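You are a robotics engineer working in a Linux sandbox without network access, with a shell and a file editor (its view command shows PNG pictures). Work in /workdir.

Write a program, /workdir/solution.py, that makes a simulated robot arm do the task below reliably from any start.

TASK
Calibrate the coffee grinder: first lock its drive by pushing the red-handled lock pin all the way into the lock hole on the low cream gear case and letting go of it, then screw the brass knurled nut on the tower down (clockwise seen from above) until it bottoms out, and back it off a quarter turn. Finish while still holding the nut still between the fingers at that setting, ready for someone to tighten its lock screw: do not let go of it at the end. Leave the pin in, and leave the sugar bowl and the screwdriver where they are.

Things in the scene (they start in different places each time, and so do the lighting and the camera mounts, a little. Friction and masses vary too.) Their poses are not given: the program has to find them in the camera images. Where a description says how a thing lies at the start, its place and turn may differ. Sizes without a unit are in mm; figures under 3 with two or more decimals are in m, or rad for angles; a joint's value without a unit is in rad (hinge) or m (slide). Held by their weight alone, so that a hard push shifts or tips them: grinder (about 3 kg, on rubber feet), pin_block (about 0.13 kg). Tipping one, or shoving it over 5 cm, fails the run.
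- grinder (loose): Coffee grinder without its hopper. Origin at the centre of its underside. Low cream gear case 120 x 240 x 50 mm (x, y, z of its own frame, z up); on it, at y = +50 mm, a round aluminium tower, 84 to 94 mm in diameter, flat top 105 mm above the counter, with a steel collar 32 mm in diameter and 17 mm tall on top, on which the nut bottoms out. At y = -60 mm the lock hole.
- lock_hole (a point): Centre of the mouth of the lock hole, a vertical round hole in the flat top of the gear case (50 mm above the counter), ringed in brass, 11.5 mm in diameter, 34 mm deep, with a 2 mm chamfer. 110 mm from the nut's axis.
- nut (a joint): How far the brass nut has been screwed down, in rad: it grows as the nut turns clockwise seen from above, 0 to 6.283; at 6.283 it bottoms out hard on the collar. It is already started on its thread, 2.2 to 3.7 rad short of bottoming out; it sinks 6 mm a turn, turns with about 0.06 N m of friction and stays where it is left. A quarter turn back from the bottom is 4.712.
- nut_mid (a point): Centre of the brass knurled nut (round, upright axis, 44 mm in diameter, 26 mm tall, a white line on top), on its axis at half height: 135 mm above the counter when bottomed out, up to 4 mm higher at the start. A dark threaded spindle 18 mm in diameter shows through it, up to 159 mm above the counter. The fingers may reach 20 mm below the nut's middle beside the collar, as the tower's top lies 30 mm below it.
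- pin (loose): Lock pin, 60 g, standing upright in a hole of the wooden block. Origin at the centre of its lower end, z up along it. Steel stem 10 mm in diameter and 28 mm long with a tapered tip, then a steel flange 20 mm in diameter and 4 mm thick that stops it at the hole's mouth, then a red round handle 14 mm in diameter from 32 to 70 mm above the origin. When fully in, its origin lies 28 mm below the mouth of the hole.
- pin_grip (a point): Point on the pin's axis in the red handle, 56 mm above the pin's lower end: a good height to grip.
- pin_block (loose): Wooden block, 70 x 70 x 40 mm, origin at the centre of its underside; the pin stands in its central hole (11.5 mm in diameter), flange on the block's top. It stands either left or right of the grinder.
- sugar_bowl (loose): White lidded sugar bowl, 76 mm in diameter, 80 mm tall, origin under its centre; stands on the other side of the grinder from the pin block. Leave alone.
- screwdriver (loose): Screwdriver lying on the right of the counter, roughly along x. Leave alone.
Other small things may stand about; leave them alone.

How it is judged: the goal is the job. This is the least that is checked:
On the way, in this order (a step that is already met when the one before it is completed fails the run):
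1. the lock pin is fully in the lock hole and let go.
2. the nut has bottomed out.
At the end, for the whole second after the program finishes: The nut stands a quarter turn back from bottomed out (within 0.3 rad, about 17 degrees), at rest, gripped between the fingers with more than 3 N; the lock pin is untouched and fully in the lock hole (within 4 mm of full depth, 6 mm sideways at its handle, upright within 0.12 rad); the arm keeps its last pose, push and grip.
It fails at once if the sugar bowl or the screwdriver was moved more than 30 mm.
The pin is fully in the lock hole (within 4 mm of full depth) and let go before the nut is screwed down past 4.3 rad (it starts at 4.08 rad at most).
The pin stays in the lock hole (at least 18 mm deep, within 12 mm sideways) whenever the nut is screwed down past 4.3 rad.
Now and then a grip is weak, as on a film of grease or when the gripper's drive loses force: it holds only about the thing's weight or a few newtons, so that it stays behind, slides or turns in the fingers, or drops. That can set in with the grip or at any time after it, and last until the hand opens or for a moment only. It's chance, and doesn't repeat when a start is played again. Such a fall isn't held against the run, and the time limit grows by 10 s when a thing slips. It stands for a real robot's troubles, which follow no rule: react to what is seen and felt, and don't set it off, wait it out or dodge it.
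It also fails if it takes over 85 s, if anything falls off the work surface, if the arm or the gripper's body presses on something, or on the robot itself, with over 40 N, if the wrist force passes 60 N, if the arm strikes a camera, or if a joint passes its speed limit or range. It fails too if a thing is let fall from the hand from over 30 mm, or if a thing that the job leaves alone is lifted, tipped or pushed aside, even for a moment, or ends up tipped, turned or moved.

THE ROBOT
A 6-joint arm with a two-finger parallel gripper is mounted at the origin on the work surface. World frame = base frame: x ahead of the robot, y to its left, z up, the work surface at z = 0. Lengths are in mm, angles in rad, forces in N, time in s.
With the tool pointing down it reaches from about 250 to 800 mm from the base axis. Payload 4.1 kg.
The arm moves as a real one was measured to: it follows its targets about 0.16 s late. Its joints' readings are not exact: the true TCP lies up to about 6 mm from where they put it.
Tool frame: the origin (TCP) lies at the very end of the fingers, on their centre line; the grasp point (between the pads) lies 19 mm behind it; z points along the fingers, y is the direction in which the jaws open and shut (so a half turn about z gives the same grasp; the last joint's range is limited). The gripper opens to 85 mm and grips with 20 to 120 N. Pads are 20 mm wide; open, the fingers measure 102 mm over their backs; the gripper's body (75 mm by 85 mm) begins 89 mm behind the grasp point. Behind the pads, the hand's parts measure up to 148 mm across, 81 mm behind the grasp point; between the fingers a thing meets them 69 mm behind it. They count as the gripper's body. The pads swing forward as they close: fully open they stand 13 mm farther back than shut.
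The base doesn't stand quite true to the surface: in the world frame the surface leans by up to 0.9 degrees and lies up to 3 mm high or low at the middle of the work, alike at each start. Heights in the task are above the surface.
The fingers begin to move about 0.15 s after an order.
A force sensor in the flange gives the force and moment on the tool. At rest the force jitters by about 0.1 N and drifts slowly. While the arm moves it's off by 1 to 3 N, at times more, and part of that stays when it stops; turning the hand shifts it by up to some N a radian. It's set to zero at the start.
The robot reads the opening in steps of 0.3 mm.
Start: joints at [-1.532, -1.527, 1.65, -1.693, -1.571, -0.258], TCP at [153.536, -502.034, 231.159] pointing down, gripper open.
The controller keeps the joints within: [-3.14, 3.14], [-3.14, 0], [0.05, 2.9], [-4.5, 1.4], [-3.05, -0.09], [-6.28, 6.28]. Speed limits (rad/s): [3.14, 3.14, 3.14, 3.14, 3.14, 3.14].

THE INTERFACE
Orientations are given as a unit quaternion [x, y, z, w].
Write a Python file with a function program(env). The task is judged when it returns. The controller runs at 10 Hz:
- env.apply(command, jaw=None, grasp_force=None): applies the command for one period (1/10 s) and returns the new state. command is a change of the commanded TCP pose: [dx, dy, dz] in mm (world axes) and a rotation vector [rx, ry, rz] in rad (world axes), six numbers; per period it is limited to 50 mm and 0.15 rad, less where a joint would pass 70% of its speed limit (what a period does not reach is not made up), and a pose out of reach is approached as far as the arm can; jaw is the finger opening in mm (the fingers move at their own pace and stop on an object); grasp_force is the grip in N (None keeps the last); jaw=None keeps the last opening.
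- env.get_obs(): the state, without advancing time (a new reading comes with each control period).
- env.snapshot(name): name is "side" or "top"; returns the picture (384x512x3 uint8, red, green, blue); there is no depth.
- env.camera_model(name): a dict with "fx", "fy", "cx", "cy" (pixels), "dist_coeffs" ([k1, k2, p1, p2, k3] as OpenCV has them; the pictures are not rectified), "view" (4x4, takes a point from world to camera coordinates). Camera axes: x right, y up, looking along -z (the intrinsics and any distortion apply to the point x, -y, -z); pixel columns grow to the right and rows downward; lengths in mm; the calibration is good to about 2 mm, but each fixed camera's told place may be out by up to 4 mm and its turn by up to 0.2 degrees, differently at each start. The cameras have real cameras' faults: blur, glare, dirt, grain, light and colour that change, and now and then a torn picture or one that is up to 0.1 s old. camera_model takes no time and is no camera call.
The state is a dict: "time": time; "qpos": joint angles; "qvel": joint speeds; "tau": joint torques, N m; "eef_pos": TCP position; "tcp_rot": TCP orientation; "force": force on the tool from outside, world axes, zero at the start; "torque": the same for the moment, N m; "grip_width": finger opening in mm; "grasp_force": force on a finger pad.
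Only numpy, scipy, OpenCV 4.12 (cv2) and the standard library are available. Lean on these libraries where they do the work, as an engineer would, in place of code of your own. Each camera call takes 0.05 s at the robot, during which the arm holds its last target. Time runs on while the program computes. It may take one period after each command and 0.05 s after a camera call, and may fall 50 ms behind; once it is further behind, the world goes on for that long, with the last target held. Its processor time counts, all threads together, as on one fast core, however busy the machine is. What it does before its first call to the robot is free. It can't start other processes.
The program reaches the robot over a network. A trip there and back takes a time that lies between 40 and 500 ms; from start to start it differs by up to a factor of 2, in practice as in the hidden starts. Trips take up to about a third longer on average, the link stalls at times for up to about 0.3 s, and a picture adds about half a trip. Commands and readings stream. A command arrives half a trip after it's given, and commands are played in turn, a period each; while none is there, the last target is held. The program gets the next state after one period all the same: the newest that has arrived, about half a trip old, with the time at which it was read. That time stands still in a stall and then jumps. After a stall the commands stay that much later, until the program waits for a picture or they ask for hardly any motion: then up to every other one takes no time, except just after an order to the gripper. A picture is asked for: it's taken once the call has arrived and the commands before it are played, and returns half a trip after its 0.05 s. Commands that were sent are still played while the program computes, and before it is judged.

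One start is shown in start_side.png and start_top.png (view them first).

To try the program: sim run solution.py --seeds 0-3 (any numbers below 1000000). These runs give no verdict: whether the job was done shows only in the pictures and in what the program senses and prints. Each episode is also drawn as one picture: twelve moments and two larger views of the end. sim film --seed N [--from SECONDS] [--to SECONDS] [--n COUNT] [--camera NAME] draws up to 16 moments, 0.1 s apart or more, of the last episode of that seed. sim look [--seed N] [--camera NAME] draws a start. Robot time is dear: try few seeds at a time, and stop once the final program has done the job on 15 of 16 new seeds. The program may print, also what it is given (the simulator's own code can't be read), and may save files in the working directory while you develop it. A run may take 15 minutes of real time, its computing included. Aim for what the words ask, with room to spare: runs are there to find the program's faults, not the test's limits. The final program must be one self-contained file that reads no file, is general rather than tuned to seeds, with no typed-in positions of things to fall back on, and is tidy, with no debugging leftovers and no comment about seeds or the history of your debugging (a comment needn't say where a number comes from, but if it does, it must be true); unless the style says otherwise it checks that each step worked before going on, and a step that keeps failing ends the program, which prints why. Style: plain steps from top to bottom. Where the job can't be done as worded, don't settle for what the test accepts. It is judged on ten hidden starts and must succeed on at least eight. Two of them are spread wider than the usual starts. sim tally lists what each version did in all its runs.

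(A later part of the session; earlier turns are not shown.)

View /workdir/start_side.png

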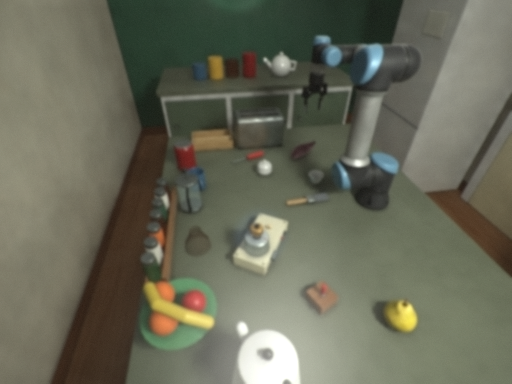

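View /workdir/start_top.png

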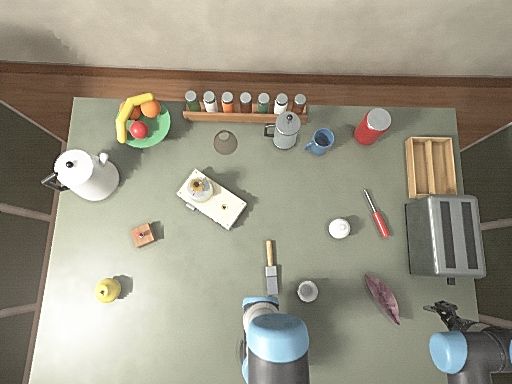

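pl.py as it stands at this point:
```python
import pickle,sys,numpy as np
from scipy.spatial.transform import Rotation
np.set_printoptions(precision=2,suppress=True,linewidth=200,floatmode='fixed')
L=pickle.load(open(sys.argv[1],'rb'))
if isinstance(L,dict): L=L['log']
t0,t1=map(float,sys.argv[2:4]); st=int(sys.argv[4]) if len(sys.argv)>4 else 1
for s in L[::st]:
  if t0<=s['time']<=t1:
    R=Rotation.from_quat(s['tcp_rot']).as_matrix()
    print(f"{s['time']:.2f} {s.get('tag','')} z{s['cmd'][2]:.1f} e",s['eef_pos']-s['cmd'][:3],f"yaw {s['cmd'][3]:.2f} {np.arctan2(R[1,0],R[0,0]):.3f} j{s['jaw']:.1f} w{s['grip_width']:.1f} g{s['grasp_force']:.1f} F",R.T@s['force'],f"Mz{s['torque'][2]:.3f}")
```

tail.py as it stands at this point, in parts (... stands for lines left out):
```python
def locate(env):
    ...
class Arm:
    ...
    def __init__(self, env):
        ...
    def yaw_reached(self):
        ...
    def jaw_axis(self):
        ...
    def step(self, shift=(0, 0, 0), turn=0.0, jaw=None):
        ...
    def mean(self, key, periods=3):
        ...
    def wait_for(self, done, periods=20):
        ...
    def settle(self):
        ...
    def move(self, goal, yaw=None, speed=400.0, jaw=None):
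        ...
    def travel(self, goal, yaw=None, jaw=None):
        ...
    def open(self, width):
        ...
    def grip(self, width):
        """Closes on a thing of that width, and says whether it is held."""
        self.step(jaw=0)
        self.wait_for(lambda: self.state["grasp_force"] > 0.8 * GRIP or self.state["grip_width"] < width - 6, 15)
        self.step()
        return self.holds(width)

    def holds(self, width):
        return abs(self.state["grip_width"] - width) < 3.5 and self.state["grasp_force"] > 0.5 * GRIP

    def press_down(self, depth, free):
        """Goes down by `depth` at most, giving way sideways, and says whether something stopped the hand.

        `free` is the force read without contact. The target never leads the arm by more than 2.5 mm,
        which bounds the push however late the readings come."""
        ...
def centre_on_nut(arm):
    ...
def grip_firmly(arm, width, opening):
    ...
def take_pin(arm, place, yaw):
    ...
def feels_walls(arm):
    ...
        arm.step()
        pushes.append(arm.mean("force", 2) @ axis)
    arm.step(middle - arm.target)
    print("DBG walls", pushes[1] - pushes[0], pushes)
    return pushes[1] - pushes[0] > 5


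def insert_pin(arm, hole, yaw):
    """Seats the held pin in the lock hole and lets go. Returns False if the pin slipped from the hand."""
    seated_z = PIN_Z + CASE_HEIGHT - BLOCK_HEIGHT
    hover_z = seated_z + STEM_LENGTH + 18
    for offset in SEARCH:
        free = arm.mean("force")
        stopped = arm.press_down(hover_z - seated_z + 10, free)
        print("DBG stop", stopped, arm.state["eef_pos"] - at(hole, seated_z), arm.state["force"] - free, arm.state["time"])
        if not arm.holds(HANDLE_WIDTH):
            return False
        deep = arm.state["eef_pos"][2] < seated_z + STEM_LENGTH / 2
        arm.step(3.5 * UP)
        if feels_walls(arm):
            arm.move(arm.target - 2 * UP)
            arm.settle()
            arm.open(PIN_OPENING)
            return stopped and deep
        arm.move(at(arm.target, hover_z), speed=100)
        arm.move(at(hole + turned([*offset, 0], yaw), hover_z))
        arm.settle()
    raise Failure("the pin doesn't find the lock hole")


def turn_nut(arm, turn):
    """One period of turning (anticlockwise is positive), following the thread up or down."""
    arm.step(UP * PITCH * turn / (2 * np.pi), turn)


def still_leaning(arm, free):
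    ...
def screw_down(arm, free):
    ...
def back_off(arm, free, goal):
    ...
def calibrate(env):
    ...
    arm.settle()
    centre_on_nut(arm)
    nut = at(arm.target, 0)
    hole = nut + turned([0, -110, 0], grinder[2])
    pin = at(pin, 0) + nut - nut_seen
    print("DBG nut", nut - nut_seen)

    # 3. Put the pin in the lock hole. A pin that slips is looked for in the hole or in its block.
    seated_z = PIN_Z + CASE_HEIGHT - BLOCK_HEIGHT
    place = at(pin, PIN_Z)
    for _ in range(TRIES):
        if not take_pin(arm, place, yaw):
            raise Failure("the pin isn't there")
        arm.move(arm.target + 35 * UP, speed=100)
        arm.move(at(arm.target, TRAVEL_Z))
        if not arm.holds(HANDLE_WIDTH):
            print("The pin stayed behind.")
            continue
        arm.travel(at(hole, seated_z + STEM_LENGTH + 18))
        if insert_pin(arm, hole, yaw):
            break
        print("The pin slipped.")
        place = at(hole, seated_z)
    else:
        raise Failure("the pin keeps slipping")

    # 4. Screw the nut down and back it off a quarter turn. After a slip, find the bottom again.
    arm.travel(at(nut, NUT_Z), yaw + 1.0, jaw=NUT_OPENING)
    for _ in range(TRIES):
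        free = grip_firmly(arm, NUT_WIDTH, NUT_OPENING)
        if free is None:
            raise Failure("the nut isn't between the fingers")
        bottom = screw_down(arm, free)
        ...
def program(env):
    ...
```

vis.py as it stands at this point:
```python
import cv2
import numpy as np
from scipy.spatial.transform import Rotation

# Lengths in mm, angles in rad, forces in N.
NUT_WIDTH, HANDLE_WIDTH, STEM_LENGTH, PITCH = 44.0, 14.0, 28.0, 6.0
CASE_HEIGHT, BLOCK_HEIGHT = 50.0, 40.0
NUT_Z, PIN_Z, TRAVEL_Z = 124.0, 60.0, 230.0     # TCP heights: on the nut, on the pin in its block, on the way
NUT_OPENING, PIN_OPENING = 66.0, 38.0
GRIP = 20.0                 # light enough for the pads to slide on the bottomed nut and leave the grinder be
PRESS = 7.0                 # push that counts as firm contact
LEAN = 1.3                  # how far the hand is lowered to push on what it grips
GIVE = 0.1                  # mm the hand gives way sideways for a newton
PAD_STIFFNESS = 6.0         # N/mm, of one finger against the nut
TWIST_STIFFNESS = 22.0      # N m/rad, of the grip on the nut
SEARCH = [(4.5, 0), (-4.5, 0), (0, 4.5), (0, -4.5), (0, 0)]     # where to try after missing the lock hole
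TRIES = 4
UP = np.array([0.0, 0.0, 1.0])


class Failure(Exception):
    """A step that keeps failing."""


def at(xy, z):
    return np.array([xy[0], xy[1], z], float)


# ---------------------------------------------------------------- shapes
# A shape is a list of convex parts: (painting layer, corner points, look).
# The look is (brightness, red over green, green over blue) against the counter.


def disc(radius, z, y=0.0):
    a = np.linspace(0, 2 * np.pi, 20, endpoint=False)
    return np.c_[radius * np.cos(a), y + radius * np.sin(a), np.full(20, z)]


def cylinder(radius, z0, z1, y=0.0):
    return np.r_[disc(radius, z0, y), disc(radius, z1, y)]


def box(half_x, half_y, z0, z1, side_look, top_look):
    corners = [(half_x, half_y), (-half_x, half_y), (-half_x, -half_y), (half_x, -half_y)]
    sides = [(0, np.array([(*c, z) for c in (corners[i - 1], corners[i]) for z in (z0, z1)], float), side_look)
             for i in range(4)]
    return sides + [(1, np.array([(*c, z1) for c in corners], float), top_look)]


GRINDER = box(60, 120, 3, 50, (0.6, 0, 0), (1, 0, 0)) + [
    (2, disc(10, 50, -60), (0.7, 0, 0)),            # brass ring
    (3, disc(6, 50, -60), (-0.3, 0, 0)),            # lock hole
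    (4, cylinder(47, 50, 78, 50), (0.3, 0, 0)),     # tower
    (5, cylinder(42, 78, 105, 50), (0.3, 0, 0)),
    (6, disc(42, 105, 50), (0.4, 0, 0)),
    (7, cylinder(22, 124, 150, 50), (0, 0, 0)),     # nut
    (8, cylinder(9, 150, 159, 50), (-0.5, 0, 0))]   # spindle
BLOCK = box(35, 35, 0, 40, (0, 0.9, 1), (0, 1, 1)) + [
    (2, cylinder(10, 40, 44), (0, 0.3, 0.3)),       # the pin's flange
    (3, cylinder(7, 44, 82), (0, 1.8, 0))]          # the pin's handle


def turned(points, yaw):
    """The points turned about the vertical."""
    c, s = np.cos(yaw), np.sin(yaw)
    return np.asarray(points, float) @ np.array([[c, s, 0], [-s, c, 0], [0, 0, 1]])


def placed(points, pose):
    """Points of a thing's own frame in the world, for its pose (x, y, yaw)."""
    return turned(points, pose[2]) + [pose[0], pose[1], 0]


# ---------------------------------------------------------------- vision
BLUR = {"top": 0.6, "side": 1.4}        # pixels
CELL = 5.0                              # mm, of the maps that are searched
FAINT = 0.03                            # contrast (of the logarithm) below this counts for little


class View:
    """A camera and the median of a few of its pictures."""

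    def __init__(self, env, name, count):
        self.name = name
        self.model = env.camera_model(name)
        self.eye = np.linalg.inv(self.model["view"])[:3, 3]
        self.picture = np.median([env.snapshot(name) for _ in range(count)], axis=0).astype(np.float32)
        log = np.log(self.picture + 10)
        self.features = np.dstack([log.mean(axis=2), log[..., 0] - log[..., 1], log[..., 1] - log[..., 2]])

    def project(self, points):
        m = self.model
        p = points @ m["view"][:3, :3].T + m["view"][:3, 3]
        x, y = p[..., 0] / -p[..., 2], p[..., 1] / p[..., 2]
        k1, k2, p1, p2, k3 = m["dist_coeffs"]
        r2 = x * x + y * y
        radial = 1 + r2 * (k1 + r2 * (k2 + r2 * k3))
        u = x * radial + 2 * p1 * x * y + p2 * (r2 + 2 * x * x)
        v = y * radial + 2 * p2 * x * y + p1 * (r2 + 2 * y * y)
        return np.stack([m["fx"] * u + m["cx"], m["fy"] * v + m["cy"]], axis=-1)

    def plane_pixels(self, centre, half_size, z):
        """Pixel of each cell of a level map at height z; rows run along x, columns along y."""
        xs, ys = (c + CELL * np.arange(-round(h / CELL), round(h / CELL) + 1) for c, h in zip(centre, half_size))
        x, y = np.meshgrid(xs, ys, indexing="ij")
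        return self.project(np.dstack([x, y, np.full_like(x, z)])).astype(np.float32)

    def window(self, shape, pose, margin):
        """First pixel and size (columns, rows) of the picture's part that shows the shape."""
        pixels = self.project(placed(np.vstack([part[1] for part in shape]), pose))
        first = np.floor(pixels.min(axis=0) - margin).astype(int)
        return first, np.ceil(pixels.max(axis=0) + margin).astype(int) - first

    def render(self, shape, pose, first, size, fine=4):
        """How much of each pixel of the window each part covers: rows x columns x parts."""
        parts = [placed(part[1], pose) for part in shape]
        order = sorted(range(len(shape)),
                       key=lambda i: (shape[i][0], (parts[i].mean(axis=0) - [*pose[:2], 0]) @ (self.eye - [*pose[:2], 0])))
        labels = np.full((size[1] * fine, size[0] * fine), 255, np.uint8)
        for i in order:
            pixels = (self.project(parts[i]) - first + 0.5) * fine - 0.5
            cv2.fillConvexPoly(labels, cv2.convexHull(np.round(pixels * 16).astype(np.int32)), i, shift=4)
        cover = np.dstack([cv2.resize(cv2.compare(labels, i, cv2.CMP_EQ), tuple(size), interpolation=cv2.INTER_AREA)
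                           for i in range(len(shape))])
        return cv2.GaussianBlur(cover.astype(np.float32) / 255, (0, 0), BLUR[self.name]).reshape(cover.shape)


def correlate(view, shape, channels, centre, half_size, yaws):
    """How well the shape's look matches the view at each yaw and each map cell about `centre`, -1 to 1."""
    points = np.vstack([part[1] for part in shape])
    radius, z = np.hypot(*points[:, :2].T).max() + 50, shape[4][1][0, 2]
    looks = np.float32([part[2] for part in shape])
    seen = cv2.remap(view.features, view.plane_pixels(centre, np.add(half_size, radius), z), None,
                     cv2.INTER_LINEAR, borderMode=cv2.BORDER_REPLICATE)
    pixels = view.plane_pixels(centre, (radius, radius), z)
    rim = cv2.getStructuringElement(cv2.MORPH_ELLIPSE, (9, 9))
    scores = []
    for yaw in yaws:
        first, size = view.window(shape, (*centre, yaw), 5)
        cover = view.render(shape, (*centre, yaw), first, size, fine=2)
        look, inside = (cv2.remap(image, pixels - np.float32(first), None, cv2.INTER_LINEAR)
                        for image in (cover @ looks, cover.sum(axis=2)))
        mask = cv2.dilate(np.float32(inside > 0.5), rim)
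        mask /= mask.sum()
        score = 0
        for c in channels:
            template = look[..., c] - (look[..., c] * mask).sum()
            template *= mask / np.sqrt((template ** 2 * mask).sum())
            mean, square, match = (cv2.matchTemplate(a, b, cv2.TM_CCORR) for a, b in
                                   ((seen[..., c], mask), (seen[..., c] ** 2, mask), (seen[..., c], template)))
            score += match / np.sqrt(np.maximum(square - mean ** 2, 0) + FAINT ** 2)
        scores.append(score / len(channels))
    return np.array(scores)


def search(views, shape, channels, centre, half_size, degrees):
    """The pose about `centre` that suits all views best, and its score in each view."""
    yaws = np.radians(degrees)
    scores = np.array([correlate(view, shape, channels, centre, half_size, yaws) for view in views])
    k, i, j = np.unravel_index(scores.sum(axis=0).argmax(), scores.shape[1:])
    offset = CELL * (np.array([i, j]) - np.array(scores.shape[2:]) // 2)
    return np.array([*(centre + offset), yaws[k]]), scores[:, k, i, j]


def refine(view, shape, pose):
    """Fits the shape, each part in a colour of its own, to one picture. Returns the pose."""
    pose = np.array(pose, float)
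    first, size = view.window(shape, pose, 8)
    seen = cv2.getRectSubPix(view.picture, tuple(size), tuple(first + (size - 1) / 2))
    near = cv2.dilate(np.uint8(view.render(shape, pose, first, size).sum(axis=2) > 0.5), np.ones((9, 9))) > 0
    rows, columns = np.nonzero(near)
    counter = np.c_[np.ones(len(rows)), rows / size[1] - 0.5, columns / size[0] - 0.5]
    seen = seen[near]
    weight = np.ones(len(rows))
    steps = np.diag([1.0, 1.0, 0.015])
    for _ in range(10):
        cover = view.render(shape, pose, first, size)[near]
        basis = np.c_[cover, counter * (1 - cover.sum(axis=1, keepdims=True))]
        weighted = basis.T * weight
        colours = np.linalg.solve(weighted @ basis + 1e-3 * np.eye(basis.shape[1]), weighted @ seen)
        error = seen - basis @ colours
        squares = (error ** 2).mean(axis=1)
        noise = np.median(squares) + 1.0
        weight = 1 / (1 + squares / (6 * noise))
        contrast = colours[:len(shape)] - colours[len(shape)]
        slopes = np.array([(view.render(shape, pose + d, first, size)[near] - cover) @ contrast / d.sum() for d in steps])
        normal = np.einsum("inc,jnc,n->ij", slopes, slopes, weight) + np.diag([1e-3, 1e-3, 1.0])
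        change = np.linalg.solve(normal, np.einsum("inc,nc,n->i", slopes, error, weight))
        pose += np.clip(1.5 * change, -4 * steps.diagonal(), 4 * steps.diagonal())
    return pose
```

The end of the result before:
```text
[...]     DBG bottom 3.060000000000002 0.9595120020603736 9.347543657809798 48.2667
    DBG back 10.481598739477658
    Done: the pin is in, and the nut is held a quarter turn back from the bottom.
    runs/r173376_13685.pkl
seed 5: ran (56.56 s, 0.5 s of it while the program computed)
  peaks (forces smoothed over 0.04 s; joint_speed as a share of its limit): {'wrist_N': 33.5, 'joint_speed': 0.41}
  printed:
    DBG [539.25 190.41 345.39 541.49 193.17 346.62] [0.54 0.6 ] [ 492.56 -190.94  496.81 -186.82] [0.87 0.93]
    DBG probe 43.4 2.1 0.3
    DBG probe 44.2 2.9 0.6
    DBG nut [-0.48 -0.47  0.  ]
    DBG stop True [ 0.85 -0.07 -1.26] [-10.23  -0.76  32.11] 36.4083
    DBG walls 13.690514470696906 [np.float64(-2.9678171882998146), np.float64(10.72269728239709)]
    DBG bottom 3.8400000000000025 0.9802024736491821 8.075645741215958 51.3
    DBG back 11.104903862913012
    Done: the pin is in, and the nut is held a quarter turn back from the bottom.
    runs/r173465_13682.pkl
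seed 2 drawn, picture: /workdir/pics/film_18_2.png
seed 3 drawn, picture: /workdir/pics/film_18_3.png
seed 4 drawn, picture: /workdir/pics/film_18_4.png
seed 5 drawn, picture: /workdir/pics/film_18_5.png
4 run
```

```bash
cd /workdir; python3 pl.py runs/r173682_13684.pkl 21 30 | cut -c1-140; python3 pl.py runs/r173465_13682.pkl 34.5 39 | cut -c1-140
cat > tl.py <<'E'
import pickle,sys
L=pickle.load(open(sys.argv[1],'rb'))['log'];p=None
print(' | '.join(f"{s['time']:.1f} {s['tag']}" for a,s in zip([{'tag':0}]+L,L) if a['tag']!=s['tag']))
E
python3 tl.py runs/r173465_13682.pkl
```

```text
21.10 grip_firml:350 z58.7 e [-0.00 -0.01  0.69] yaw 0.10 0.098 j0.0 w13.8 g1.7 F [-2.37  0.02  0.14] Mz-0.000
21.20 grip_firml:350 z58.7 e [-0.02 -0.01  0.23] yaw 0.10 0.098 j0.0 w13.8 g1.8 F [-1.92 -0.05  0.29] Mz0.007
21.31 grip_firml:350 z58.7 e [-0.00 -0.01  0.06] yaw 0.10 0.098 j0.0 w13.8 g1.8 F [-2.21  0.10 -0.09] Mz-0.012
21.38 grip_firml:350 z58.7 e [-0.01 -0.01  0.04] yaw 0.10 0.098 j0.0 w13.8 g1.8 F [-2.39  0.37  0.04] Mz-0.006
21.51 grip_firml:350 z58.7 e [ 0.00 -0.01  0.01] yaw 0.10 0.098 j0.0 w13.8 g1.9 F [-2.25  0.10  0.06] Mz-0.001
21.59 grip_firml:350 z58.7 e [ 0.00 -0.00  0.01] yaw 0.10 0.098 j0.0 w13.8 g1.9 F [-2.41  0.11  0.19] Mz0.002
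21.69 grip_firml:350 z58.7 e [-0.00 -0.00  0.01] yaw 0.10 0.098 j0.0 w13.8 g1.9 F [-2.24  0.00  0.01] Mz0.001
21.80 grip_firml:350 z58.7 e [-0.00 -0.01  0.02] yaw 0.10 0.098 j0.0 w13.8 g1.9 F [-2.28  0.24  0.17] Mz0.011
21.91 grip_firml:350 z58.7 e [ 0.00 -0.02  0.04] yaw 0.10 0.098 j0.0 w13.8 g1.9 F [-2.04  0.01  0.17] Mz0.004
22.01 grip_firml:350 z58.7 e [-0.01 -0.00  0.01] yaw 0.10 0.098 j0.0 w13.8 g1.9 F [-2.11  0.26 -0.30] Mz-0.005
22.11 grip_firml:353 z58.7 e [ 0.01 -0.00  0.03] yaw 0.10 0.098 j38.0 w13.8 g1.9 F [-1.83  0.43 -0.11] Mz0.012
22.19 grip_firml:353 z58.7 e [ 0.00 -0.02  0.02] yaw 0.10 0.098 j38.0 w13.8 g1.9 F [-2.37  0.01 -0.13] Mz0.003
22.30 grip_firml:353 z58.7 e [-0.01 -0.01  0.00] yaw 0.10 0.098 j38.0 w13.8 g1.9 F [-2.36  0.25  0.16] Mz0.007
22.41 grip_firml:353 z58.7 e [-0.01  0.01  0.01] yaw 0.10 0.098 j38.0 w18.4 g0.0 F [-2.33  0.13  0.12] Mz-0.005
22.50 grip_firml:353 z58.7 e [-0.02 -0.01  0.00] yaw 0.10 0.098 j38.0 w32.2 g0.0 F [-2.10  0.11  0.31] Mz-0.009
22.59 grip_firml:353 z58.7 e [-0.01  0.01 -0.01] yaw 0.10 0.098 j38.0 w37.9 g0.0 F [-2.21  0.12 -0.01] Mz-0.009
22.67 grip_firml:354 z58.9 e [-0.01  0.01 -0.22] yaw 0.10 0.098 j38.0 w37.9 g0.0 F [-2.21 -0.03 -0.03] Mz-0.003
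22.80 grip_firml:354 z59.4 e [-0.01  0.01 -0.66] yaw 0.10 0.098 j38.0 w37.9 g0.0 F [-2.08  0.22  0.13] Mz0.005
22.89 grip_firml:354 z59.8 e [-0.00 -0.00 -1.07] yaw 0.10 0.098 j38.0 w37.9 g0.0 F [-2.41 -0.12  0.11] Mz-0.012
23.00 grip_firml:354 z60.0 e [-0.01  0.01 -1.17] yaw 0.10 0.098 j38.0 w37.9 g0.0 F [-2.25  0.28  0.32] Mz-0.020
23.09 grip_firml:355 z60.0 e [-0.02 -0.00 -0.93] yaw 0.10 0.098 j38.0 w37.9 g0.0 F [-2.01  0.17  0.29] Mz0.003
23.20 grip_firml:342 z60.0 e [-0.03 -0.01 -0.52] yaw 0.10 0.098 j38.0 w37.9 g0.0 F [-1.85 -0.16  0.50] Mz-0.005
23.30 grip_firml:342 z60.0 e [-0.01 -0.01 -0.22] yaw 0.10 0.098 j38.0 w37.9 g0.0 F [-1.44 -0.03  0.64] Mz0.005
23.41 grip_firml:342 z60.0 e [-0.01  0.01 -0.05] yaw 0.10 0.098 j38.0 w37.9 g0.0 F [-1.94 -0.03  0.52] Mz0.006
23.50 grip_firml:343 z60.0 e [-0.02 -0.01 -0.02] yaw 0.10 0.098 j20.0 w37.9 g0.0 F [-1.65  0.16  0.80] Mz-0.001
23.61 grip_firml:344 z60.0 e [-0.01 -0.01 -0.00] yaw 0.10 0.098 j20.0 w37.9 g0.0 F [-1.76  0.08  0.55] Mz0.008
23.71 grip_firml:345 z60.0 e [-0.02 -0.00 -0.01] yaw 0.10 0.098 j0.0 w37.9 g0.0 F [-1.91  0.02  0.75] Mz0.001
23.79 grip_firml:345 z60.0 e [-0.01  0.01 -0.00] yaw 0.10 0.098 j0.0 w35.5 g0.0 F [-1.95 -0.16  0.73] Mz-0.014
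23.90 grip_firml:345 z60.0 e [-0.01 -0.01  0.00] yaw 0.10 0.098 j0.0 w20.6 g0.0 F [-1.56 -0.09  0.42] Mz-0.006
24.00 grip_firml:345 z60.0 e [-0.02  0.01 -0.02] yaw 0.10 0.098 j0.0 w16.5 g0.0 F [-1.73 -0.12  0.53] Mz-0.001
24.11 grip_firml:345 z60.0 e [ 0.06 -0.02  0.12] yaw 0.10 0.098 j0.0 w12.2 g23.0 F [-1.64 -0.02 -0.65] Mz-0.015
24.21 grip_firml:345 z60.0 e [ 0.07 -0.05  0.13] yaw 0.10 0.098 j0.0 w12.2 g22.9 F [-1.44  0.11 -0.19] Mz-0.006
24.31 grip_firml:349 z58.7 e [ 0.01 -0.03  1.35] yaw 0.10 0.098 j0.0 w13.8 g3.1 F [-1.79  0.01  0.63] Mz-0.008
24.40 grip_firml:350 z58.7 e [-0.00 -0.02  1.33] yaw 0.10 0.098 j0.0 w13.8 g0.6 F [-1.84 -0.19  0.57] Mz-0.001
24.51 grip_firml:350 z58.7 e [ 0.00 -0.00  1.22] yaw 0.10 0.098 j0.0 w13.8 g1.0 F [-1.75 -0.17  0.01] Mz-0.008
24.61 grip_firml:350 z58.7 e [ 0.00 -0.02  0.62] yaw 0.10 0.098 j0.0 w13.8 g1.0 F [-1.79 -0.38  0.26] Mz-0.001
24.71 grip_firml:350 z58.7 e [-0.03 -0.01  0.19] yaw 0.10 0.098 j0.0 w13.8 g1.1 F [-1.85  0.01  0.28] Mz-0.014
24.79 grip_firml:350 z58.7 e [-0.02 -0.00  0.06] yaw 0.10 0.098 j0.0 w13.8 g1.1 F [-2.36 -0.11  0.39] Mz-0.006
24.91 grip_firml:350 z58.7 e [-0.02 -0.02  0.03] yaw 0.10 0.098 j0.0 w13.8 g1.1 F [-1.86 -0.19  0.54] Mz-0.009
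25.00 grip_firml:350 z58.7 e [-0.01 -0.00  0.02] yaw 0.10 0.098 j0.0 w13.8 g1.1 F [-2.15 -0.10  0.46] Mz-0.006
25.11 grip_firml:350 z58.7 e [-0.01 -0.03  0.01] yaw 0.10 0.098 j0.0 w13.8 g1.1 F [-1.96 -0.29  0.39] Mz0.003
25.18 grip_firml:350 z58.7 e [-0.02 -0.02  0.01] yaw 0.10 0.098 j0.0 w13.8 g1.1 F [-2.35 -0.39  0.57] Mz-0.004
25.31 grip_firml:350 z58.7 e [0.00 0.01 0.01] yaw 0.10 0.098 j0.0 w13.8 g1.1 F [-2.15 -0.22  0.52] Mz-0.020
25.40 grip_firml:350 z58.7 e [0.00 0.01 0.01] yaw 0.10 0.098 j0.0 w13.8 g1.1 F [-2.15 -0.28  0.56] Mz0.002
25.49 grip_firml:350 z58.7 e [-0.01 -0.03  0.02] yaw 0.10 0.098 j0.0 w13.8 g1.1 F [-1.92 -0.25  0.59] Mz-0.013
25.57 grip_firml:353 z58.7 e [-0.01 -0.00  0.02] yaw 0.10 0.098 j38.0 w13.8 g1.1 F [-2.05 -0.39  0.60] Mz-0.016
25.71 grip_firml:353 z58.7 e [-0.03 -0.01 -0.00] yaw 0.10 0.098 j38.0 w13.8 g1.1 F [-2.14 -0.15  0.52] Mz0.010
25.81 grip_firml:353 z58.7 e [-0.01  0.02  0.01] yaw 0.10 0.098 j38.0 w13.8 g1.1 F [-1.97 -0.38  0.51] Mz0.009
25.90 grip_firml:353 z58.7 e [-0.02  0.01  0.01] yaw 0.10 0.098 j38.0 w17.3 g0.0 F [-2.13 -0.25  0.44] Mz-0.008
25.98 grip_firml:353 z58.7 e [-0.01  0.00 -0.01] yaw 0.10 0.098 j38.0 w29.8 g0.0 F [-2.16 -0.12  0.73] Mz-0.002
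26.10 grip_firml:353 z58.7 e [-0.02  0.01 -0.01] yaw 0.10 0.098 j38.0 w37.9 g0.0 F [-1.90 -0.41  0.76] Mz-0.008
26.20 grip_firml:354 z58.9 e [-0.01 -0.00 -0.21] yaw 0.10 0.098 j38.0 w37.9 g0.0 F [-2.22 -0.30  0.35] Mz0.016
26.31 grip_firml:354 z59.4 e [-0.01  0.00 -0.66] yaw 0.10 0.098 j38.0 w37.9 g0.0 F [-2.06 -0.09  0.70] Mz-0.010
26.38 grip_firml:354 z59.8 e [-0.01 -0.00 -1.06] yaw 0.10 0.098 j38.0 w37.9 g0.0 F [-1.87 -0.24  0.49] Mz-0.000
26.51 grip_firml:354 z60.0 e [-0.01  0.00 -1.17] yaw 0.10 0.098 j38.0 w37.9 g0.0 F [-1.90 -0.39  0.64] Mz0.007
26.61 grip_firml:355 z60.0 e [-0.03  0.00 -0.87] yaw 0.10 0.098 j38.0 w37.9 g0.0 F [-2.04 -0.21  0.71] Mz-0.000
26.71 grip_firml:342 z60.0 e [-0.02  0.01 -0.49] yaw 0.10 0.098 j38.0 w37.9 g0.0 F [-1.70 -0.27  0.54] Mz0.002
26.81 grip_firml:342 z60.0 e [ 0.01 -0.00 -0.17] yaw 0.10 0.098 j38.0 w37.9 g0.0 F [-1.85 -0.11  0.69] Mz0.006
26.91 grip_firml:342 z60.0 e [-0.00  0.00 -0.05] yaw 0.10 0.098 j38.0 w37.9 g0.0 F [-1.91  0.07  0.48] Mz0.014
27.00 grip_firml:343 z60.0 e [-0.01 -0.01 -0.02] yaw 0.10 0.098 j20.0 w37.9 g0.0 F [-2.01  0.14  0.77] Mz0.008
27.09 grip_firml:344 z60.0 e [-0.01 -0.02  0.02] yaw 0.10 0.098 j20.0 w37.9 g0.0 F [-2.12 -0.25  0.78] Mz-0.023
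27.21 grip_firml:345 z60.0 e [-0.02 -0.01  0.01] yaw 0.10 0.098 j0.0 w37.9 g0.0 F [-2.02 -0.13  0.71] Mz-0.007
27.31 grip_firml:345 z60.0 e [-0.01 -0.00  0.02] yaw 0.10 0.098 j0.0 w33.3 g0.0 F [-2.13  0.08  0.83] Mz-0.010
27.40 grip_firml:345 z60.0 e [-0.02 -0.00 -0.00] yaw 0.10 0.098 j0.0 w20.6 g0.0 F [-1.84 -0.16  0.87] Mz0.001
27.51 grip_firml:345 z60.0 e [-0.02  0.00 -0.03] yaw 0.10 0.098 j0.0 w15.2 g0.0 F [-1.88 -0.22  0.71] Mz0.002
27.60 grip_firml:345 z60.0 e [ 0.06 -0.05  0.12] yaw 0.10 0.098 j0.0 w12.2 g23.0 F [-1.89 -0.08 -0.19] Mz-0.016
27.71 grip_firml:345 z60.0 e [ 0.06 -0.03  0.13] yaw 0.10 0.098 j0.0 w12.2 g23.0 F [-1.92 -0.10 -0.17] Mz0.001
27.81 grip_firml:349 z58.7 e [ 0.07 -0.03  1.44] yaw 0.10 0.098 j0.0 w12.2 g23.0 F [-2.08 -0.23 -0.16] Mz-0.006
27.91 grip_firml:350 z58.7 e [ 0.07 -0.03  1.44] yaw 0.10 0.098 j0.0 w12.2 g22.9 F [-1.97  0.01 -0.47] Mz-0.003
28.01 grip_firml:350 z58.7 e [ 0.09 -0.06  1.38] yaw 0.10 0.098 j0.0 w12.2 g23.1 F [-2.31 -0.62 -2.20] Mz0.009
28.11 grip_firml:350 z58.7 e [ 0.29 -0.14  1.23] yaw 0.10 0.098 j0.0 w12.2 g23.7 F [-3.93 -1.55 -9.46] Mz-0.001
28.21 calibrate:473 z60.9 e [ 0.41 -0.23 -1.02] yaw 0.10 0.098 j0.0 w12.2 g23.9 F [ -4.44  -1.68 -11.74] Mz-0.008
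28.31 calibrate:473 z65.3 e [ 0.46 -0.25 -5.40] yaw 0.10 0.098 j0.0 w12.2 g24.0 F [ -4.47  -2.23 -12.31] Mz-0.011
28.41 calibrate:473 z71.8 e [  0.44  -0.23 -11.88] yaw 0.10 0.098 j0.0 w12.2 g23.7 F [-3.87 -1.54 -8.78] Mz-0.009
28.51 calibrate:473 z80.6 e [  0.04  -0.03 -20.17] yaw 0.10 0.098 j0.0 w12.2 g22.9 F [-1.90 -0.88  1.75] Mz0.007
28.60 calibrate:473 z87.1 e [ -0.12   0.05 -24.31] yaw 0.10 0.098 j0.0 w12.2 g22.9 F [-1.84  0.04  2.16] Mz0.004
28.68 calibrate:473 z91.5 e [ -0.09   0.05 -24.63] yaw 0.10 0.098 j0.0 w12.2 g22.9 F [-2.36 -0.77  1.71] Mz-0.002
28.80 calibrate:473 z93.7 e [ -0.04   0.01 -18.79] yaw 0.10 0.098 j0.0 w12.2 g22.9 F [-2.46 -0.33  0.55] Mz-0.010
28.91 calibrate:474 z102.2 e [  0.04  -0.02 -19.63] yaw 0.10 0.098 j0.0 w12.2 g22.9 F [-2.05 -0.20  1.83] Mz-0.010
29.01 calibrate:474 z119.3 e [  0.06  -0.02 -31.16] yaw 0.10 0.098 j0.0 w12.2 g22.9 F [-1.53  0.28  1.09] Mz-0.004
29.10 calibrate:474 z144.8 e [ -0.01   0.00 -53.14] yaw 0.10 0.098 j0.0 w12.2 g22.9 F [-2.00 -0.23  1.65] Mz0.009
29.21 calibrate:474 z178.9 e [ -0.16   0.07 -80.52] yaw 0.10 0.098 j0.0 w12.2 g22.9 F [-3.19  0.16  2.74] Mz-0.009
29.31 calibrate:474 z204.4 e [ -0.11   0.05 -93.47] yaw 0.10 0.098 j0.0 w12.2 g22.9 F [-2.17 -0.61  0.74] Mz0.004
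29.38 calibrate:474 z221.5 e [  0.04  -0.04 -97.78] yaw 0.10 0.098 j0.0 w12.2 g22.9 F [-2.11 -0.02  1.05] Mz-0.006
29.48 calibrate:474 z230.0 e [  0.44  -0.29 -78.00] yaw 0.10 0.098 j0.0 w12.2 g22.9 F [-1.90 -1.28  1.27] Mz0.004
29.58 calibrate:478 z230.0 e [  0.75  -0.47 -49.63] yaw 0.10 0.098 j0.0 w12.2 g22.9 F [-2.65 -0.88  0.84] Mz0.001
29.68 calibrate:478 z230.0 e [  0.67  -0.43 -26.40] yaw 0.10 0.098 j0.0 w12.2 g22.9 F [-1.57 -0.42  1.08] Mz-0.006
29.78 calibrate:478 z230.0 e [  0.46  -0.29 -10.79] yaw 0.10 0.098 j0.0 w12.2 g22.9 F [-2.05 -0.62  0.94] Mz-0.001
29.90 calibrate:478 z230.0 e [ 0.16 -9.55 -2.71] yaw 0.10 0.098 j0.0 w12.2 g22.9 F [-1.43  0.71  0.57] Mz-0.016
29.99 calibrate:478 z230.0 e [ -0.09 -28.29  -0.91] yaw 0.10 0.098 j0.0 w12.2 g22.9 F [-2.02  0.00  0.67] Mz-0.008
34.61 insert_pin:392 z74.7 e [-0.02  0.01  1.77] yaw -0.25 -0.251 j0.0 w12.2 g22.8 F [-1.07  3.16  0.25] Mz0.112
34.69 insert_pin:392 z73.9 e [-0.03  0.01  1.94] yaw -0.25 -0.251 j0.0 w12.2 g22.8 F [-0.95  3.03  0.38] Mz0.110
34.79 insert_pin:392 z73.4 e [-0.04 -0.01  1.82] yaw -0.25 -0.251 j0.0 w12.2 g22.8 F [-1.33  3.12  0.54] Mz0.118
34.90 insert_pin:392 z72.7 e [-0.04  0.01  1.84] yaw -0.25 -0.251 j0.0 w12.2 g22.8 F [-1.30  2.77  0.15] Mz0.114
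35.01 insert_pin:392 z72.1 e [-0.05  0.02  1.79] yaw -0.25 -0.251 j0.0 w12.2 g22.8 F [-1.16  3.09  0.63] Mz0.122
35.10 insert_pin:392 z71.4 e [-0.03  0.00  1.95] yaw -0.25 -0.251 j0.0 w12.2 g22.8 F [-1.73  3.11  0.50] Mz0.130
35.20 insert_pin:392 z70.8 e [-0.05  0.01  1.91] yaw -0.25 -0.251 j0.0 w12.2 g22.8 F [-1.31  3.18  0.67] Mz0.114
35.28 insert_pin:392 z70.3 e [-0.04  0.00  1.98] yaw -0.25 -0.251 j0.0 w12.2 g22.8 F [-1.02  3.36  0.50] Mz0.134
35.42 insert_pin:392 z69.7 e [-0.04 -0.00  1.63] yaw -0.25 -0.251 j0.0 w12.2 g22.8 F [-1.26  3.05  0.14] Mz0.116
35.52 insert_pin:392 z68.9 e [-0.03  0.02  1.87] yaw -0.25 -0.251 j0.0 w12.2 g22.8 F [-1.28  2.94  0.28] Mz0.104
35.58 insert_pin:392 z68.3 e [-0.04  0.01  2.12] yaw -0.25 -0.251 j0.0 w12.2 g22.8 F [-1.54  3.34 -0.04] Mz0.119
35.67 insert_pin:392 z68.0 e [-0.03  0.00  1.96] yaw -0.25 -0.251 j0.0 w12.2 g22.8 F [-1.23  3.28  0.21] Mz0.118
35.78 insert_pin:392 z67.4 e [0.05 0.01 1.85] yaw -0.25 -0.251 j0.0 w12.2 g23.2 F [-2.36  3.36 -5.16] Mz0.112
35.91 insert_pin:392 z66.8 e [ 0.37 -0.01  2.31] yaw -0.25 -0.251 j0.0 w12.2 g23.9 F [ -4.75   4.27 -13.01] Mz0.102
36.01 insert_pin:392 z66.8 e [0.50 0.03 2.19] yaw -0.25 -0.251 j0.0 w12.2 g24.4 F [ -6.69   5.11 -19.23] Mz0.106
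36.10 insert_pin:392 z66.8 e [0.66 0.06 2.05] yaw -0.25 -0.251 j0.0 w12.2 g25.0 F [ -8.71   5.45 -25.77] Mz0.094
36.21 insert_pin:392 z66.8 e [0.87 0.05 1.98] yaw -0.25 -0.251 j0.0 w12.2 g25.4 F [-11.02   6.10 -30.80] Mz0.106
36.32 insert_pin:392 z66.8 e [0.97 0.03 1.96] yaw -0.25 -0.251 j0.0 w12.2 g25.5 F [-11.04   6.25 -32.02] Mz0.089
36.41 insert_pin:392 z66.8 e [0.97 0.05 1.95] yaw -0.25 -0.251 j0.0 w12.2 g25.5 F [-11.15   6.21 -32.00] Mz0.091
36.50 insert_pin:397 z70.3 e [ 0.97  0.04 -1.55] yaw -0.25 -0.251 j0.0 w12.2 g25.5 F [-10.84   6.37 -31.93] Mz0.089
36.61 feels_wall:377 z70.3 e [ 1.57  2.43 -1.54] yaw -0.25 -0.251 j0.0 w12.2 g25.5 F [-10.40   6.06 -31.42] Mz0.090
36.71 feels_wall:378 z70.3 e [ 1.24  2.45 -1.15] yaw -0.25 -0.251 j0.0 w12.2 g23.7 F [ -4.11   4.04 -10.57] Mz0.108
36.78 feels_wall:378 z70.3 e [ 0.67  2.10 -0.83] yaw -0.25 -0.251 j0.0 w12.2 g22.8 F [-1.32  3.13  0.55] Mz0.109
36.91 feels_wall:378 z70.3 e [ 0.12  1.05 -0.32] yaw -0.25 -0.251 j0.0 w12.2 g22.7 F [-2.11 -0.83  1.44] Mz0.114
37.01 feels_wall:379 z70.3 e [ 0.03  0.89 -0.12] yaw -0.25 -0.251 j0.0 w12.2 g22.7 F [-1.87 -2.72  1.48] Mz0.118
37.08 feels_wall:380 z70.3 e [-0.01  0.83 -0.08] yaw -0.25 -0.251 j0.0 w12.2 g22.7 F [-1.83 -2.83  1.85] Mz0.106
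37.19 feels_wall:380 z70.3 e [-0.02  0.82 -0.05] yaw -0.25 -0.251 j0.0 w12.2 g22.7 F [-1.77 -3.10  1.90] Mz0.102
37.19 feels_wall:377 z70.3 e [-1.26 -4.02 -0.05] yaw -0.25 -0.251 j0.0 w12.2 g22.7 F [-1.77 -3.10  1.90] Mz0.102
37.19 feels_wall:378 z70.3 e [-1.26 -4.02 -0.05] yaw -0.25 -0.251 j0.0 w12.2 g22.7 F [-1.77 -3.10  1.90] Mz0.102
37.50 feels_wall:378 z70.3 e [-1.27 -4.01 -0.05] yaw -0.25 -0.251 j0.0 w12.2 g22.7 F [-1.56 -3.23  1.95] Mz0.107
37.60 feels_wall:378 z70.3 e [-1.13 -3.51 -0.06] yaw -0.25 -0.251 j0.0 w12.2 g22.7 F [-1.99  1.43  0.98] Mz0.119
37.69 feels_wall:378 z70.3 e [-0.53 -1.87 -0.03] yaw -0.25 -0.251 j0.0 w12.2 g22.8 F [-1.46  3.27  0.54] Mz0.114
37.80 feels_wall:378 z70.3 e [-0.34 -1.09 -0.13] yaw -0.25 -0.251 j0.0 w12.2 g23.0 F [-1.70  9.23 -0.43] Mz0.113
37.91 feels_wall:379 z70.3 e [-0.29 -0.95 -0.14] yaw -0.25 -0.252 j0.0 w12.2 g23.0 F [-2.12 10.73 -0.81] Mz0.121
38.01 feels_wall:380 z70.3 e [-0.25 -0.90 -0.11] yaw -0.25 -0.252 j0.0 w12.2 g23.1 F [-2.06 10.82 -1.08] Mz0.107
38.11 feels_wall:380 z70.3 e [-0.26 -0.89 -0.14] yaw -0.25 -0.252 j0.0 w12.2 g23.1 F [-1.94 10.64 -0.79] Mz0.107
38.21 feels_wall:381 z70.3 e [ 0.37  1.53 -0.14] yaw -0.25 -0.252 j0.0 w12.2 g23.1 F [-1.77 10.96 -0.67] Mz0.116
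38.31 insert_pin:399 z70.0 e [0.37 1.51 0.19] yaw -0.25 -0.252 j0.0 w12.2 g23.1 F [-2.16 10.72 -0.60] Mz0.130
38.40 insert_pin:399 z69.3 e [0.29 1.26 0.85] yaw -0.25 -0.252 j0.0 w12.2 g23.0 F [-1.98  8.75  0.29] Mz0.115
38.50 insert_pin:399 z68.6 e [0.10 0.66 1.50] yaw -0.25 -0.251 j0.0 w12.2 g22.8 F [-0.87  4.00  0.80] Mz0.099
38.61 insert_pin:399 z68.3 e [0.04 0.24 1.62] yaw -0.25 -0.251 j0.0 w12.2 g22.8 F [-0.58  3.90  1.07] Mz0.121
38.71 insert_pin:400 z68.3 e [-0.02  0.08  1.10] yaw -0.25 -0.251 j0.0 w12.2 g22.9 F [-1.47  3.45 -0.05] Mz0.125
38.81 insert_pin:401 z68.3 e [0.27 0.04 0.93] yaw -0.25 -0.251 j38.0 w12.2 g23.4 F [-2.63  3.64 -7.24] Mz0.110
38.91 insert_pin:401 z68.3 e [0.44 0.05 0.86] yaw -0.25 -0.251 j38.0 w12.2 g23.7 F [ -3.50   4.25 -11.03] Mz0.111
39.00 insert_pin:401 z68.3 e [0.45 0.02 0.83] yaw -0.25 -0.251 j38.0 w12.2 g23.8 F [ -3.88   4.22 -11.61] Mz0.117
1.8 calibrate:456 | 2.3 calibrate:457 | 6.4 centre_on_:322 | 9.1 centre_on_:332 | 9.2 centre_on_:333 | 9.6 calibrate:459 | 11.1 calibrate:460 | 11.6 centre_on_:322 | 14.2 centre_on_:332 | 14.3 centre_on_:333 | 14.7 take_pin:361 | 18.4 take_pin:362 | 19.0 take_pin:364 | 19.5 take_pin:367 | 21.0 take_pin:368 | 21.4 grip_firml:342 | 21.7 grip_firml:343 | 21.8 grip_firml:344 | 21.9 grip_firml:345 | 22.4 grip_firml:349 | 22.5 grip_firml:350 | 22.7 calibrate:473 | 23.4 calibrate:474 | 24.1 calibrate:478 | 26.9 insert_pin:391 | 27.2 insert_pin:392 | 36.5 insert_pin:397 | 36.6 feels_wall:377 | 36.7 feels_wall:378 | 37.0 feels_wall:379 | 37.1 feels_wall:380 | 37.2 feels_wall:377 | 37.2 feels_wall:378 | 37.9 feels_wall:379 | 38.0 feels_wall:380 | 38.2 feels_wall:381 | 38.3 insert_pin:399 | 38.7 insert_pin:400 | 38.8 insert_pin:401 | 39.3 calibrate:487 | 42.5 grip_firml:342 | 42.8 grip_firml:343 | 42.9 grip_firml:344 | 43.0 grip_firml:345 | 43.5 grip_firml:349 | 43.6 grip_firml:350 | 43.9 screw_down:422 | 44.2 turn_nut:411 | 50.6 screw_down:429 | 51.0 screw_down:430 | 51.4 turn_nut:411 | 53.8 back_off:443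 | 54.5 calibrate:503 | 54.6 calibrate:504
```

```bash
cd /workdir; python3 - <<'E'
s=open('tail.py').read()
s=s.replace('''    def holds(self, width):
        return abs(self.state["grip_width"] - width) < 3.5 and self.state["grasp_force"] > 0.5 * GRIP
''','''    def has(self, width):
        """Says whether a thing of that width is between the closed fingers, however weakly gripped."""
        return abs(self.state["grip_width"] - width) < 4.5

    def holds(self, width):
        return self.has(width) and self.state["grasp_force"] > 0.5 * GRIP
''')
a=s.index("def insert_pin");b=s.index("def turn_nut")
s=s[:a]+'''def let_go_in_hole(arm):
    """Lets go of the pin if it is felt to be in a hole, and says whether it did."""
    arm.step(3.5 * UP)
    if not feels_walls(arm):
        return False
    arm.move(arm.target - 1.5 * UP)
    arm.settle()
    arm.open(PIN_OPENING)
    return True


def insert_pin(arm, hole, yaw):
    """Pushes the pin into the lock hole and lets go. Says whether it was felt to be fully in."""
    for offset in SEARCH:
        arm.move(at(arm.target, HOVER_Z), speed=100)
        arm.move(at(hole + turned([*offset, 0], yaw), HOVER_Z))
        arm.settle()
        stopped = arm.press_down(HOVER_Z - SEATED_Z + 9, arm.mean("force"))
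        deep = arm.state["eef_pos"][2] < SEATED_Z + STEM_LENGTH / 2
        print("DBG stop", stopped, arm.state["eef_pos"] - at(hole, SEATED_Z), arm.state["time"])
        if not (stopped and arm.holds(HANDLE_WIDTH)):
            arm.open(PIN_OPENING)
            return False
        if let_go_in_hole(arm):
            return deep
    raise Failure("the pin doesn't find the lock hole")


def confirm_pin(arm):
    """Says whether the pin stands fully in the hole below the hand, by gripping it anew and leaning on it."""
    arm.move(at(arm.target, SEATED_Z), speed=100)
    arm.settle()
    return grip_firmly(arm, HANDLE_WIDTH, PIN_OPENING) is not None and let_go_in_hole(arm)


'''+s[b:]
a=s.index("    # 3. Put");b=s.index("    # 4. Screw")
s=s[:a]+'''    # 3. Put the pin in the lock hole.
    for _ in range(TRIES):
        if not take_pin(arm, at(pin, PIN_Z), yaw):
            raise Failure("the pin isn't there")
        arm.move(arm.target + 35 * UP, speed=100)
        arm.move(at(arm.target, TRAVEL_Z))
        if arm.has(HANDLE_WIDTH):
            break
        print("The pin stayed behind.")
    else:
        raise Failure("the pin keeps slipping")
    arm.travel(at(hole, HOVER_Z))
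    if not arm.has(HANDLE_WIDTH):
        raise Failure("dropped")
    if not (insert_pin(arm, hole, grinder[2]) or confirm_pin(arm)):
        raise Failure("not in")

'''+s[b:]
s=s.replace('''    for offset in SEARCH:
        arm.move(at(arm.target, HOVER_Z), speed=100)
        arm.move(at(hole + turned([*offset, 0], yaw), HOVER_Z))
        arm.settle()
        stopped = arm.press_down(HOVER_Z - SEATED_Z + 9, arm.mean("force"))
''','''    for offset in SEARCH:
        stopped = arm.press_down(arm.target[2] - SEATED_Z + 9, arm.mean("force"))
''').replace('''            return deep
''','''            return deep
        arm.move(arm.target + 4 * UP)
        arm.move(at(hole + turned([*offset, 0], yaw), arm.target[2]))
        arm.settle()
''')
open('tail.py','w').write(s)
s=open('vis.py').read()
a=s.index("CASE_HEIGHT, BLOCK");b=s.index("NUT_OPENING, PIN")
s=s[:a]+'''NUT_Z = 124.0               # TCP height for gripping the nut
PIN_Z = 60.0                # for gripping the pin in its block
SEATED_Z = PIN_Z + 10       # with the pin fully in the gear case, which is 10 higher than the block
HOVER_Z = SEATED_Z + STEM_LENGTH + 16
TRAVEL_Z = 245.0
'''+s[b:]
open('vis.py','w').write(s)
E
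cat > ev.py <<'E'
import pickle,sys,numpy as np
# lists stretches with closed fingers on something but low pad force
for f in sys.argv[1:]:
    L=pickle.load(open(f,'rb'))['log']; run=[]; out=[]
    for s in L+[dict(jaw=9)]:
        if s['jaw']==0 and 0<s['grasp_force']<10: run.append(s)
        else:
            if len(run)>1: out.append((run[0]['tag'],round(run[0]['time'],1),len(run),round(np.median([r['grasp_force'] for r in run]),1)))
            run=[]
    if out: print(f,out)
E
cat vis.py tail.py wrap.py > dev.py; sim run dev.py --seeds 6-13 | grep -v -e drawn -e printed; python3 ev.py runs/*
```

```text
seed 6: ran (57.43 s, 0.48 s of it while the program computed)
  peaks (forces smoothed over 0.04 s; joint_speed as a share of its limit): {'wrist_N': 23.9, 'joint_speed': 0.56}
    DBG [640.89 138.71 351.43 643.46 142.   351.29] [0.77 0.83] [422.83 443.1  429.09 443.95] [0.78 0.88]
    DBG probe 47.2 -2.8 -2.0
    DBG probe 48.2 -2.3 -2.5
    DBG nut [2.39 2.16 0.  ]
    The grip is weak: gripping again.
    DBG stop True [ 1.1  -0.11 -1.83] 39.2333
    DBG walls 11.848684755462491 [np.float64(-1.8546779262162585), np.float64(9.994006829246233)]
    DBG bottom 2.580000000000001 0.8490396803714183 8.547348462279441 52.3333
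    DBG back 7.165330894222685
    Done: the pin is in, and the nut is held a quarter turn back from the bottom.
    runs/r175803_16491.pkl
seed 7: ran (57.03 s, 0.25 s of it while the program computed)
  peaks (forces smoothed over 0.04 s; joint_speed as a share of its limit): {'wrist_N': 24.39, 'joint_speed': 0.58}
    DBG [617.9   28.42 340.6  624.42  30.53 341.43] [0.73 0.83] [498.9  451.45 501.1  456.32] [0.74 0.88]
    DBG probe 45.0 -3.8 -1.1
    DBG probe 49.1 -2.7 -3.0
    DBG nut [2.04 2.43 0.  ]
    DBG stop True [ 1.29 -0.74 -0.83] 37.1
    DBG walls 13.087580618645708 [np.float64(-5.186356706819763), np.float64(7.901223911825945)]
    DBG bottom 3.4800000000000018 0.8676487471209205 9.043434607488042 51.9083
    DBG back 10.584980886379572
    Done: the pin is in, and the nut is held a quarter turn back from the bottom.
    runs/r175670_16493.pkl
seed 8: ran (53.71 s, 0.52 s of it while the program computed)
  peaks (forces smoothed over 0.04 s; joint_speed as a share of its limit): {'wrist_N': 32.05, 'joint_speed': 0.41}
    DBG [503.1  136.28  19.72 503.89 133.59  19.71] [0.62 0.7 ] [ 562.12 -147.    563.38 -143.51] [0.87 0.92]
    DBG probe 50.9 -2.6 -3.9
    DBG probe 53.9 -2.1 -5.3
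    DBG nut [1.88 6.33 0.  ]
    DBG stop True [ 1.31 -0.06 -0.47] 35.5333
    DBG walls 13.385529058147199 [np.float64(-5.2424213115864085), np.float64(8.14310774656079)]
    DBG bottom 2.7000000000000015 0.9352210908530951 11.05773274296664 48.6417
    DBG back 7.767209552488209
    Done: the pin is in, and the nut is held a quarter turn back from the bottom.
    runs/r175562_16492.pkl
seed 9: ran (52.37 s, 0.48 s of it while the program computed)
  peaks (forces smoothed over 0.04 s; joint_speed as a share of its limit): {'wrist_N': 23.8, 'joint_speed': 0.51}
    DBG [658.38  11.58  20.08 652.84  20.23  18.24] [0.49 0.91] [567.27 282.08 566.04 291.35] [0.6  0.93]
    DBG probe 48.2 3.3 2.7
    DBG probe 45.0 4.1 1.2
    DBG nut [-2.11 -2.01  0.  ]
    DBG stop True [-0.04 -0.78 -0.43] 34.1167
    DBG walls 11.354794754973268 [np.float64(-9.343664910061182), np.float64(2.011129844912085)]
    DBG bottom 2.8800000000000017 0.799915225274564 9.157192271192153 47.3167
    DBG back 9.005482816281967
    Done: the pin is in, and the nut is held a quarter turn back from the bottom.
    runs/r175627_16494.pkl
seed 10: ran (54.93 s, 0.26 s of it while the program computed)
  peaks (forces smoothed over 0.04 s; joint_speed as a share of its limit): {'wrist_N': 25.51, 'joint_speed': 0.41}
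    DBG [584.02  29.15 334.75 586.52  34.58 336.41] [0.72 0.82] [ 540.92 -277.88  544.07 -258.33] [0.83 0.8 ]
    DBG probe 47.2 -2.1 -1.9
    DBG probe 46.1 -3.0 -1.5
    DBG nut [2.4  0.58 0.  ]
    DBG stop True [ 1.72 -0.61 -1.28] 35.7667
    DBG walls 13.150052746738002 [np.float64(-3.5732358675454634), np.float64(9.576816879192538)]
    DBG bottom 3.1800000000000015 0.791396485862253 9.52898328328732 49.7583
    DBG back 11.339628263847628
    Done: the pin is in, and the nut is held a quarter turn back from the bottom.
    runs/r176915_16994.pkl
seed 11: ran (52.82 s, 0.78 s of it while the program computed)
  peaks (forces smoothed over 0.04 s; joint_speed as a share of its limit): {'wrist_N': 37.72, 'joint_speed': 0.45}
    DBG [501.82 176.46 327.16 509.36 171.51 327.83] [0.28 0.83] [ 455.51 -367.3   465.46 -362.99] [0.65 0.77]
    DBG probe 52.6 2.8 4.8
    DBG probe 55.6 -4.5 -6.5
    DBG nut [-0.53  8.06  0.  ]
    DBG stop True [ 1.11 -0.14 -2.2 ] 33.2417
    DBG walls 14.979413620558255 [np.float64(-6.170134228561178), np.float64(8.809279391997077)]
    DBG bottom 3.7200000000000024 0.884019136876275 8.097465764016702 47.7417
    DBG back 10.4940756358898
    Done: the pin is in, and the nut is held a quarter turn back from the bottom.
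    runs/r176921_17145.pkl
seed 12: ran (11.43 s, 0.48 s of it while the program computed)
  peaks (forces smoothed over 0.04 s; joint_speed as a share of its limit): {'wrist_N': 1.57, 'joint_speed': 0.26}
    DBG [662.38 -39.84 249.23 661.26 -49.72 250.22] [0.55 0.6 ] [553.76 401.73 549.92 399.95] [0.82 0.86]
    Stopped: the fingers don't find the nut.
    runs/r176006_17194.pkl
seed 13: ran (53.04 s, 0.29 s of it while the program computed)
  peaks (forces smoothed over 0.04 s; joint_speed as a share of its limit): {'wrist_N': 29.54, 'joint_speed': 0.41}
    DBG [583.56  33.46 343.58 579.18  29.56 344.2 ] [0.65 0.82] [ 615.59 -253.94  611.31 -250.79] [0.84 0.91]
    DBG probe 47.2 -2.8 -2.0
    DBG probe 50.9 -1.8 -3.8
    DBG nut [3.02 3.04 0.  ]
    DBG stop True [ 1.04 -0.32 -0.78] 33.3333
    DBG walls 13.330128758064323 [np.float64(-3.2118692365306662), np.float64(10.118259521533655)]
    DBG bottom 3.840000000000002 0.7873695934288993 8.715568331134659 48.025
    DBG back 10.48435768174353
    Done: the pin is in, and the nut is held a quarter turn back from the bottom.
    runs/r177244_17639.pkl
8 run
runs/r173682_13684.pkl [('grip_firml:345', 20.4, 2, np.float64(0.1)), ('grip_firml:350', 20.9, 12, np.float64(1.9)), ('grip_firml:349', 24.3, 13, np.float64(1.1))]
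runs/r177244_17639.pkl [('grip_firml:352', 20.3, 2, np.float64(0.2))]
```

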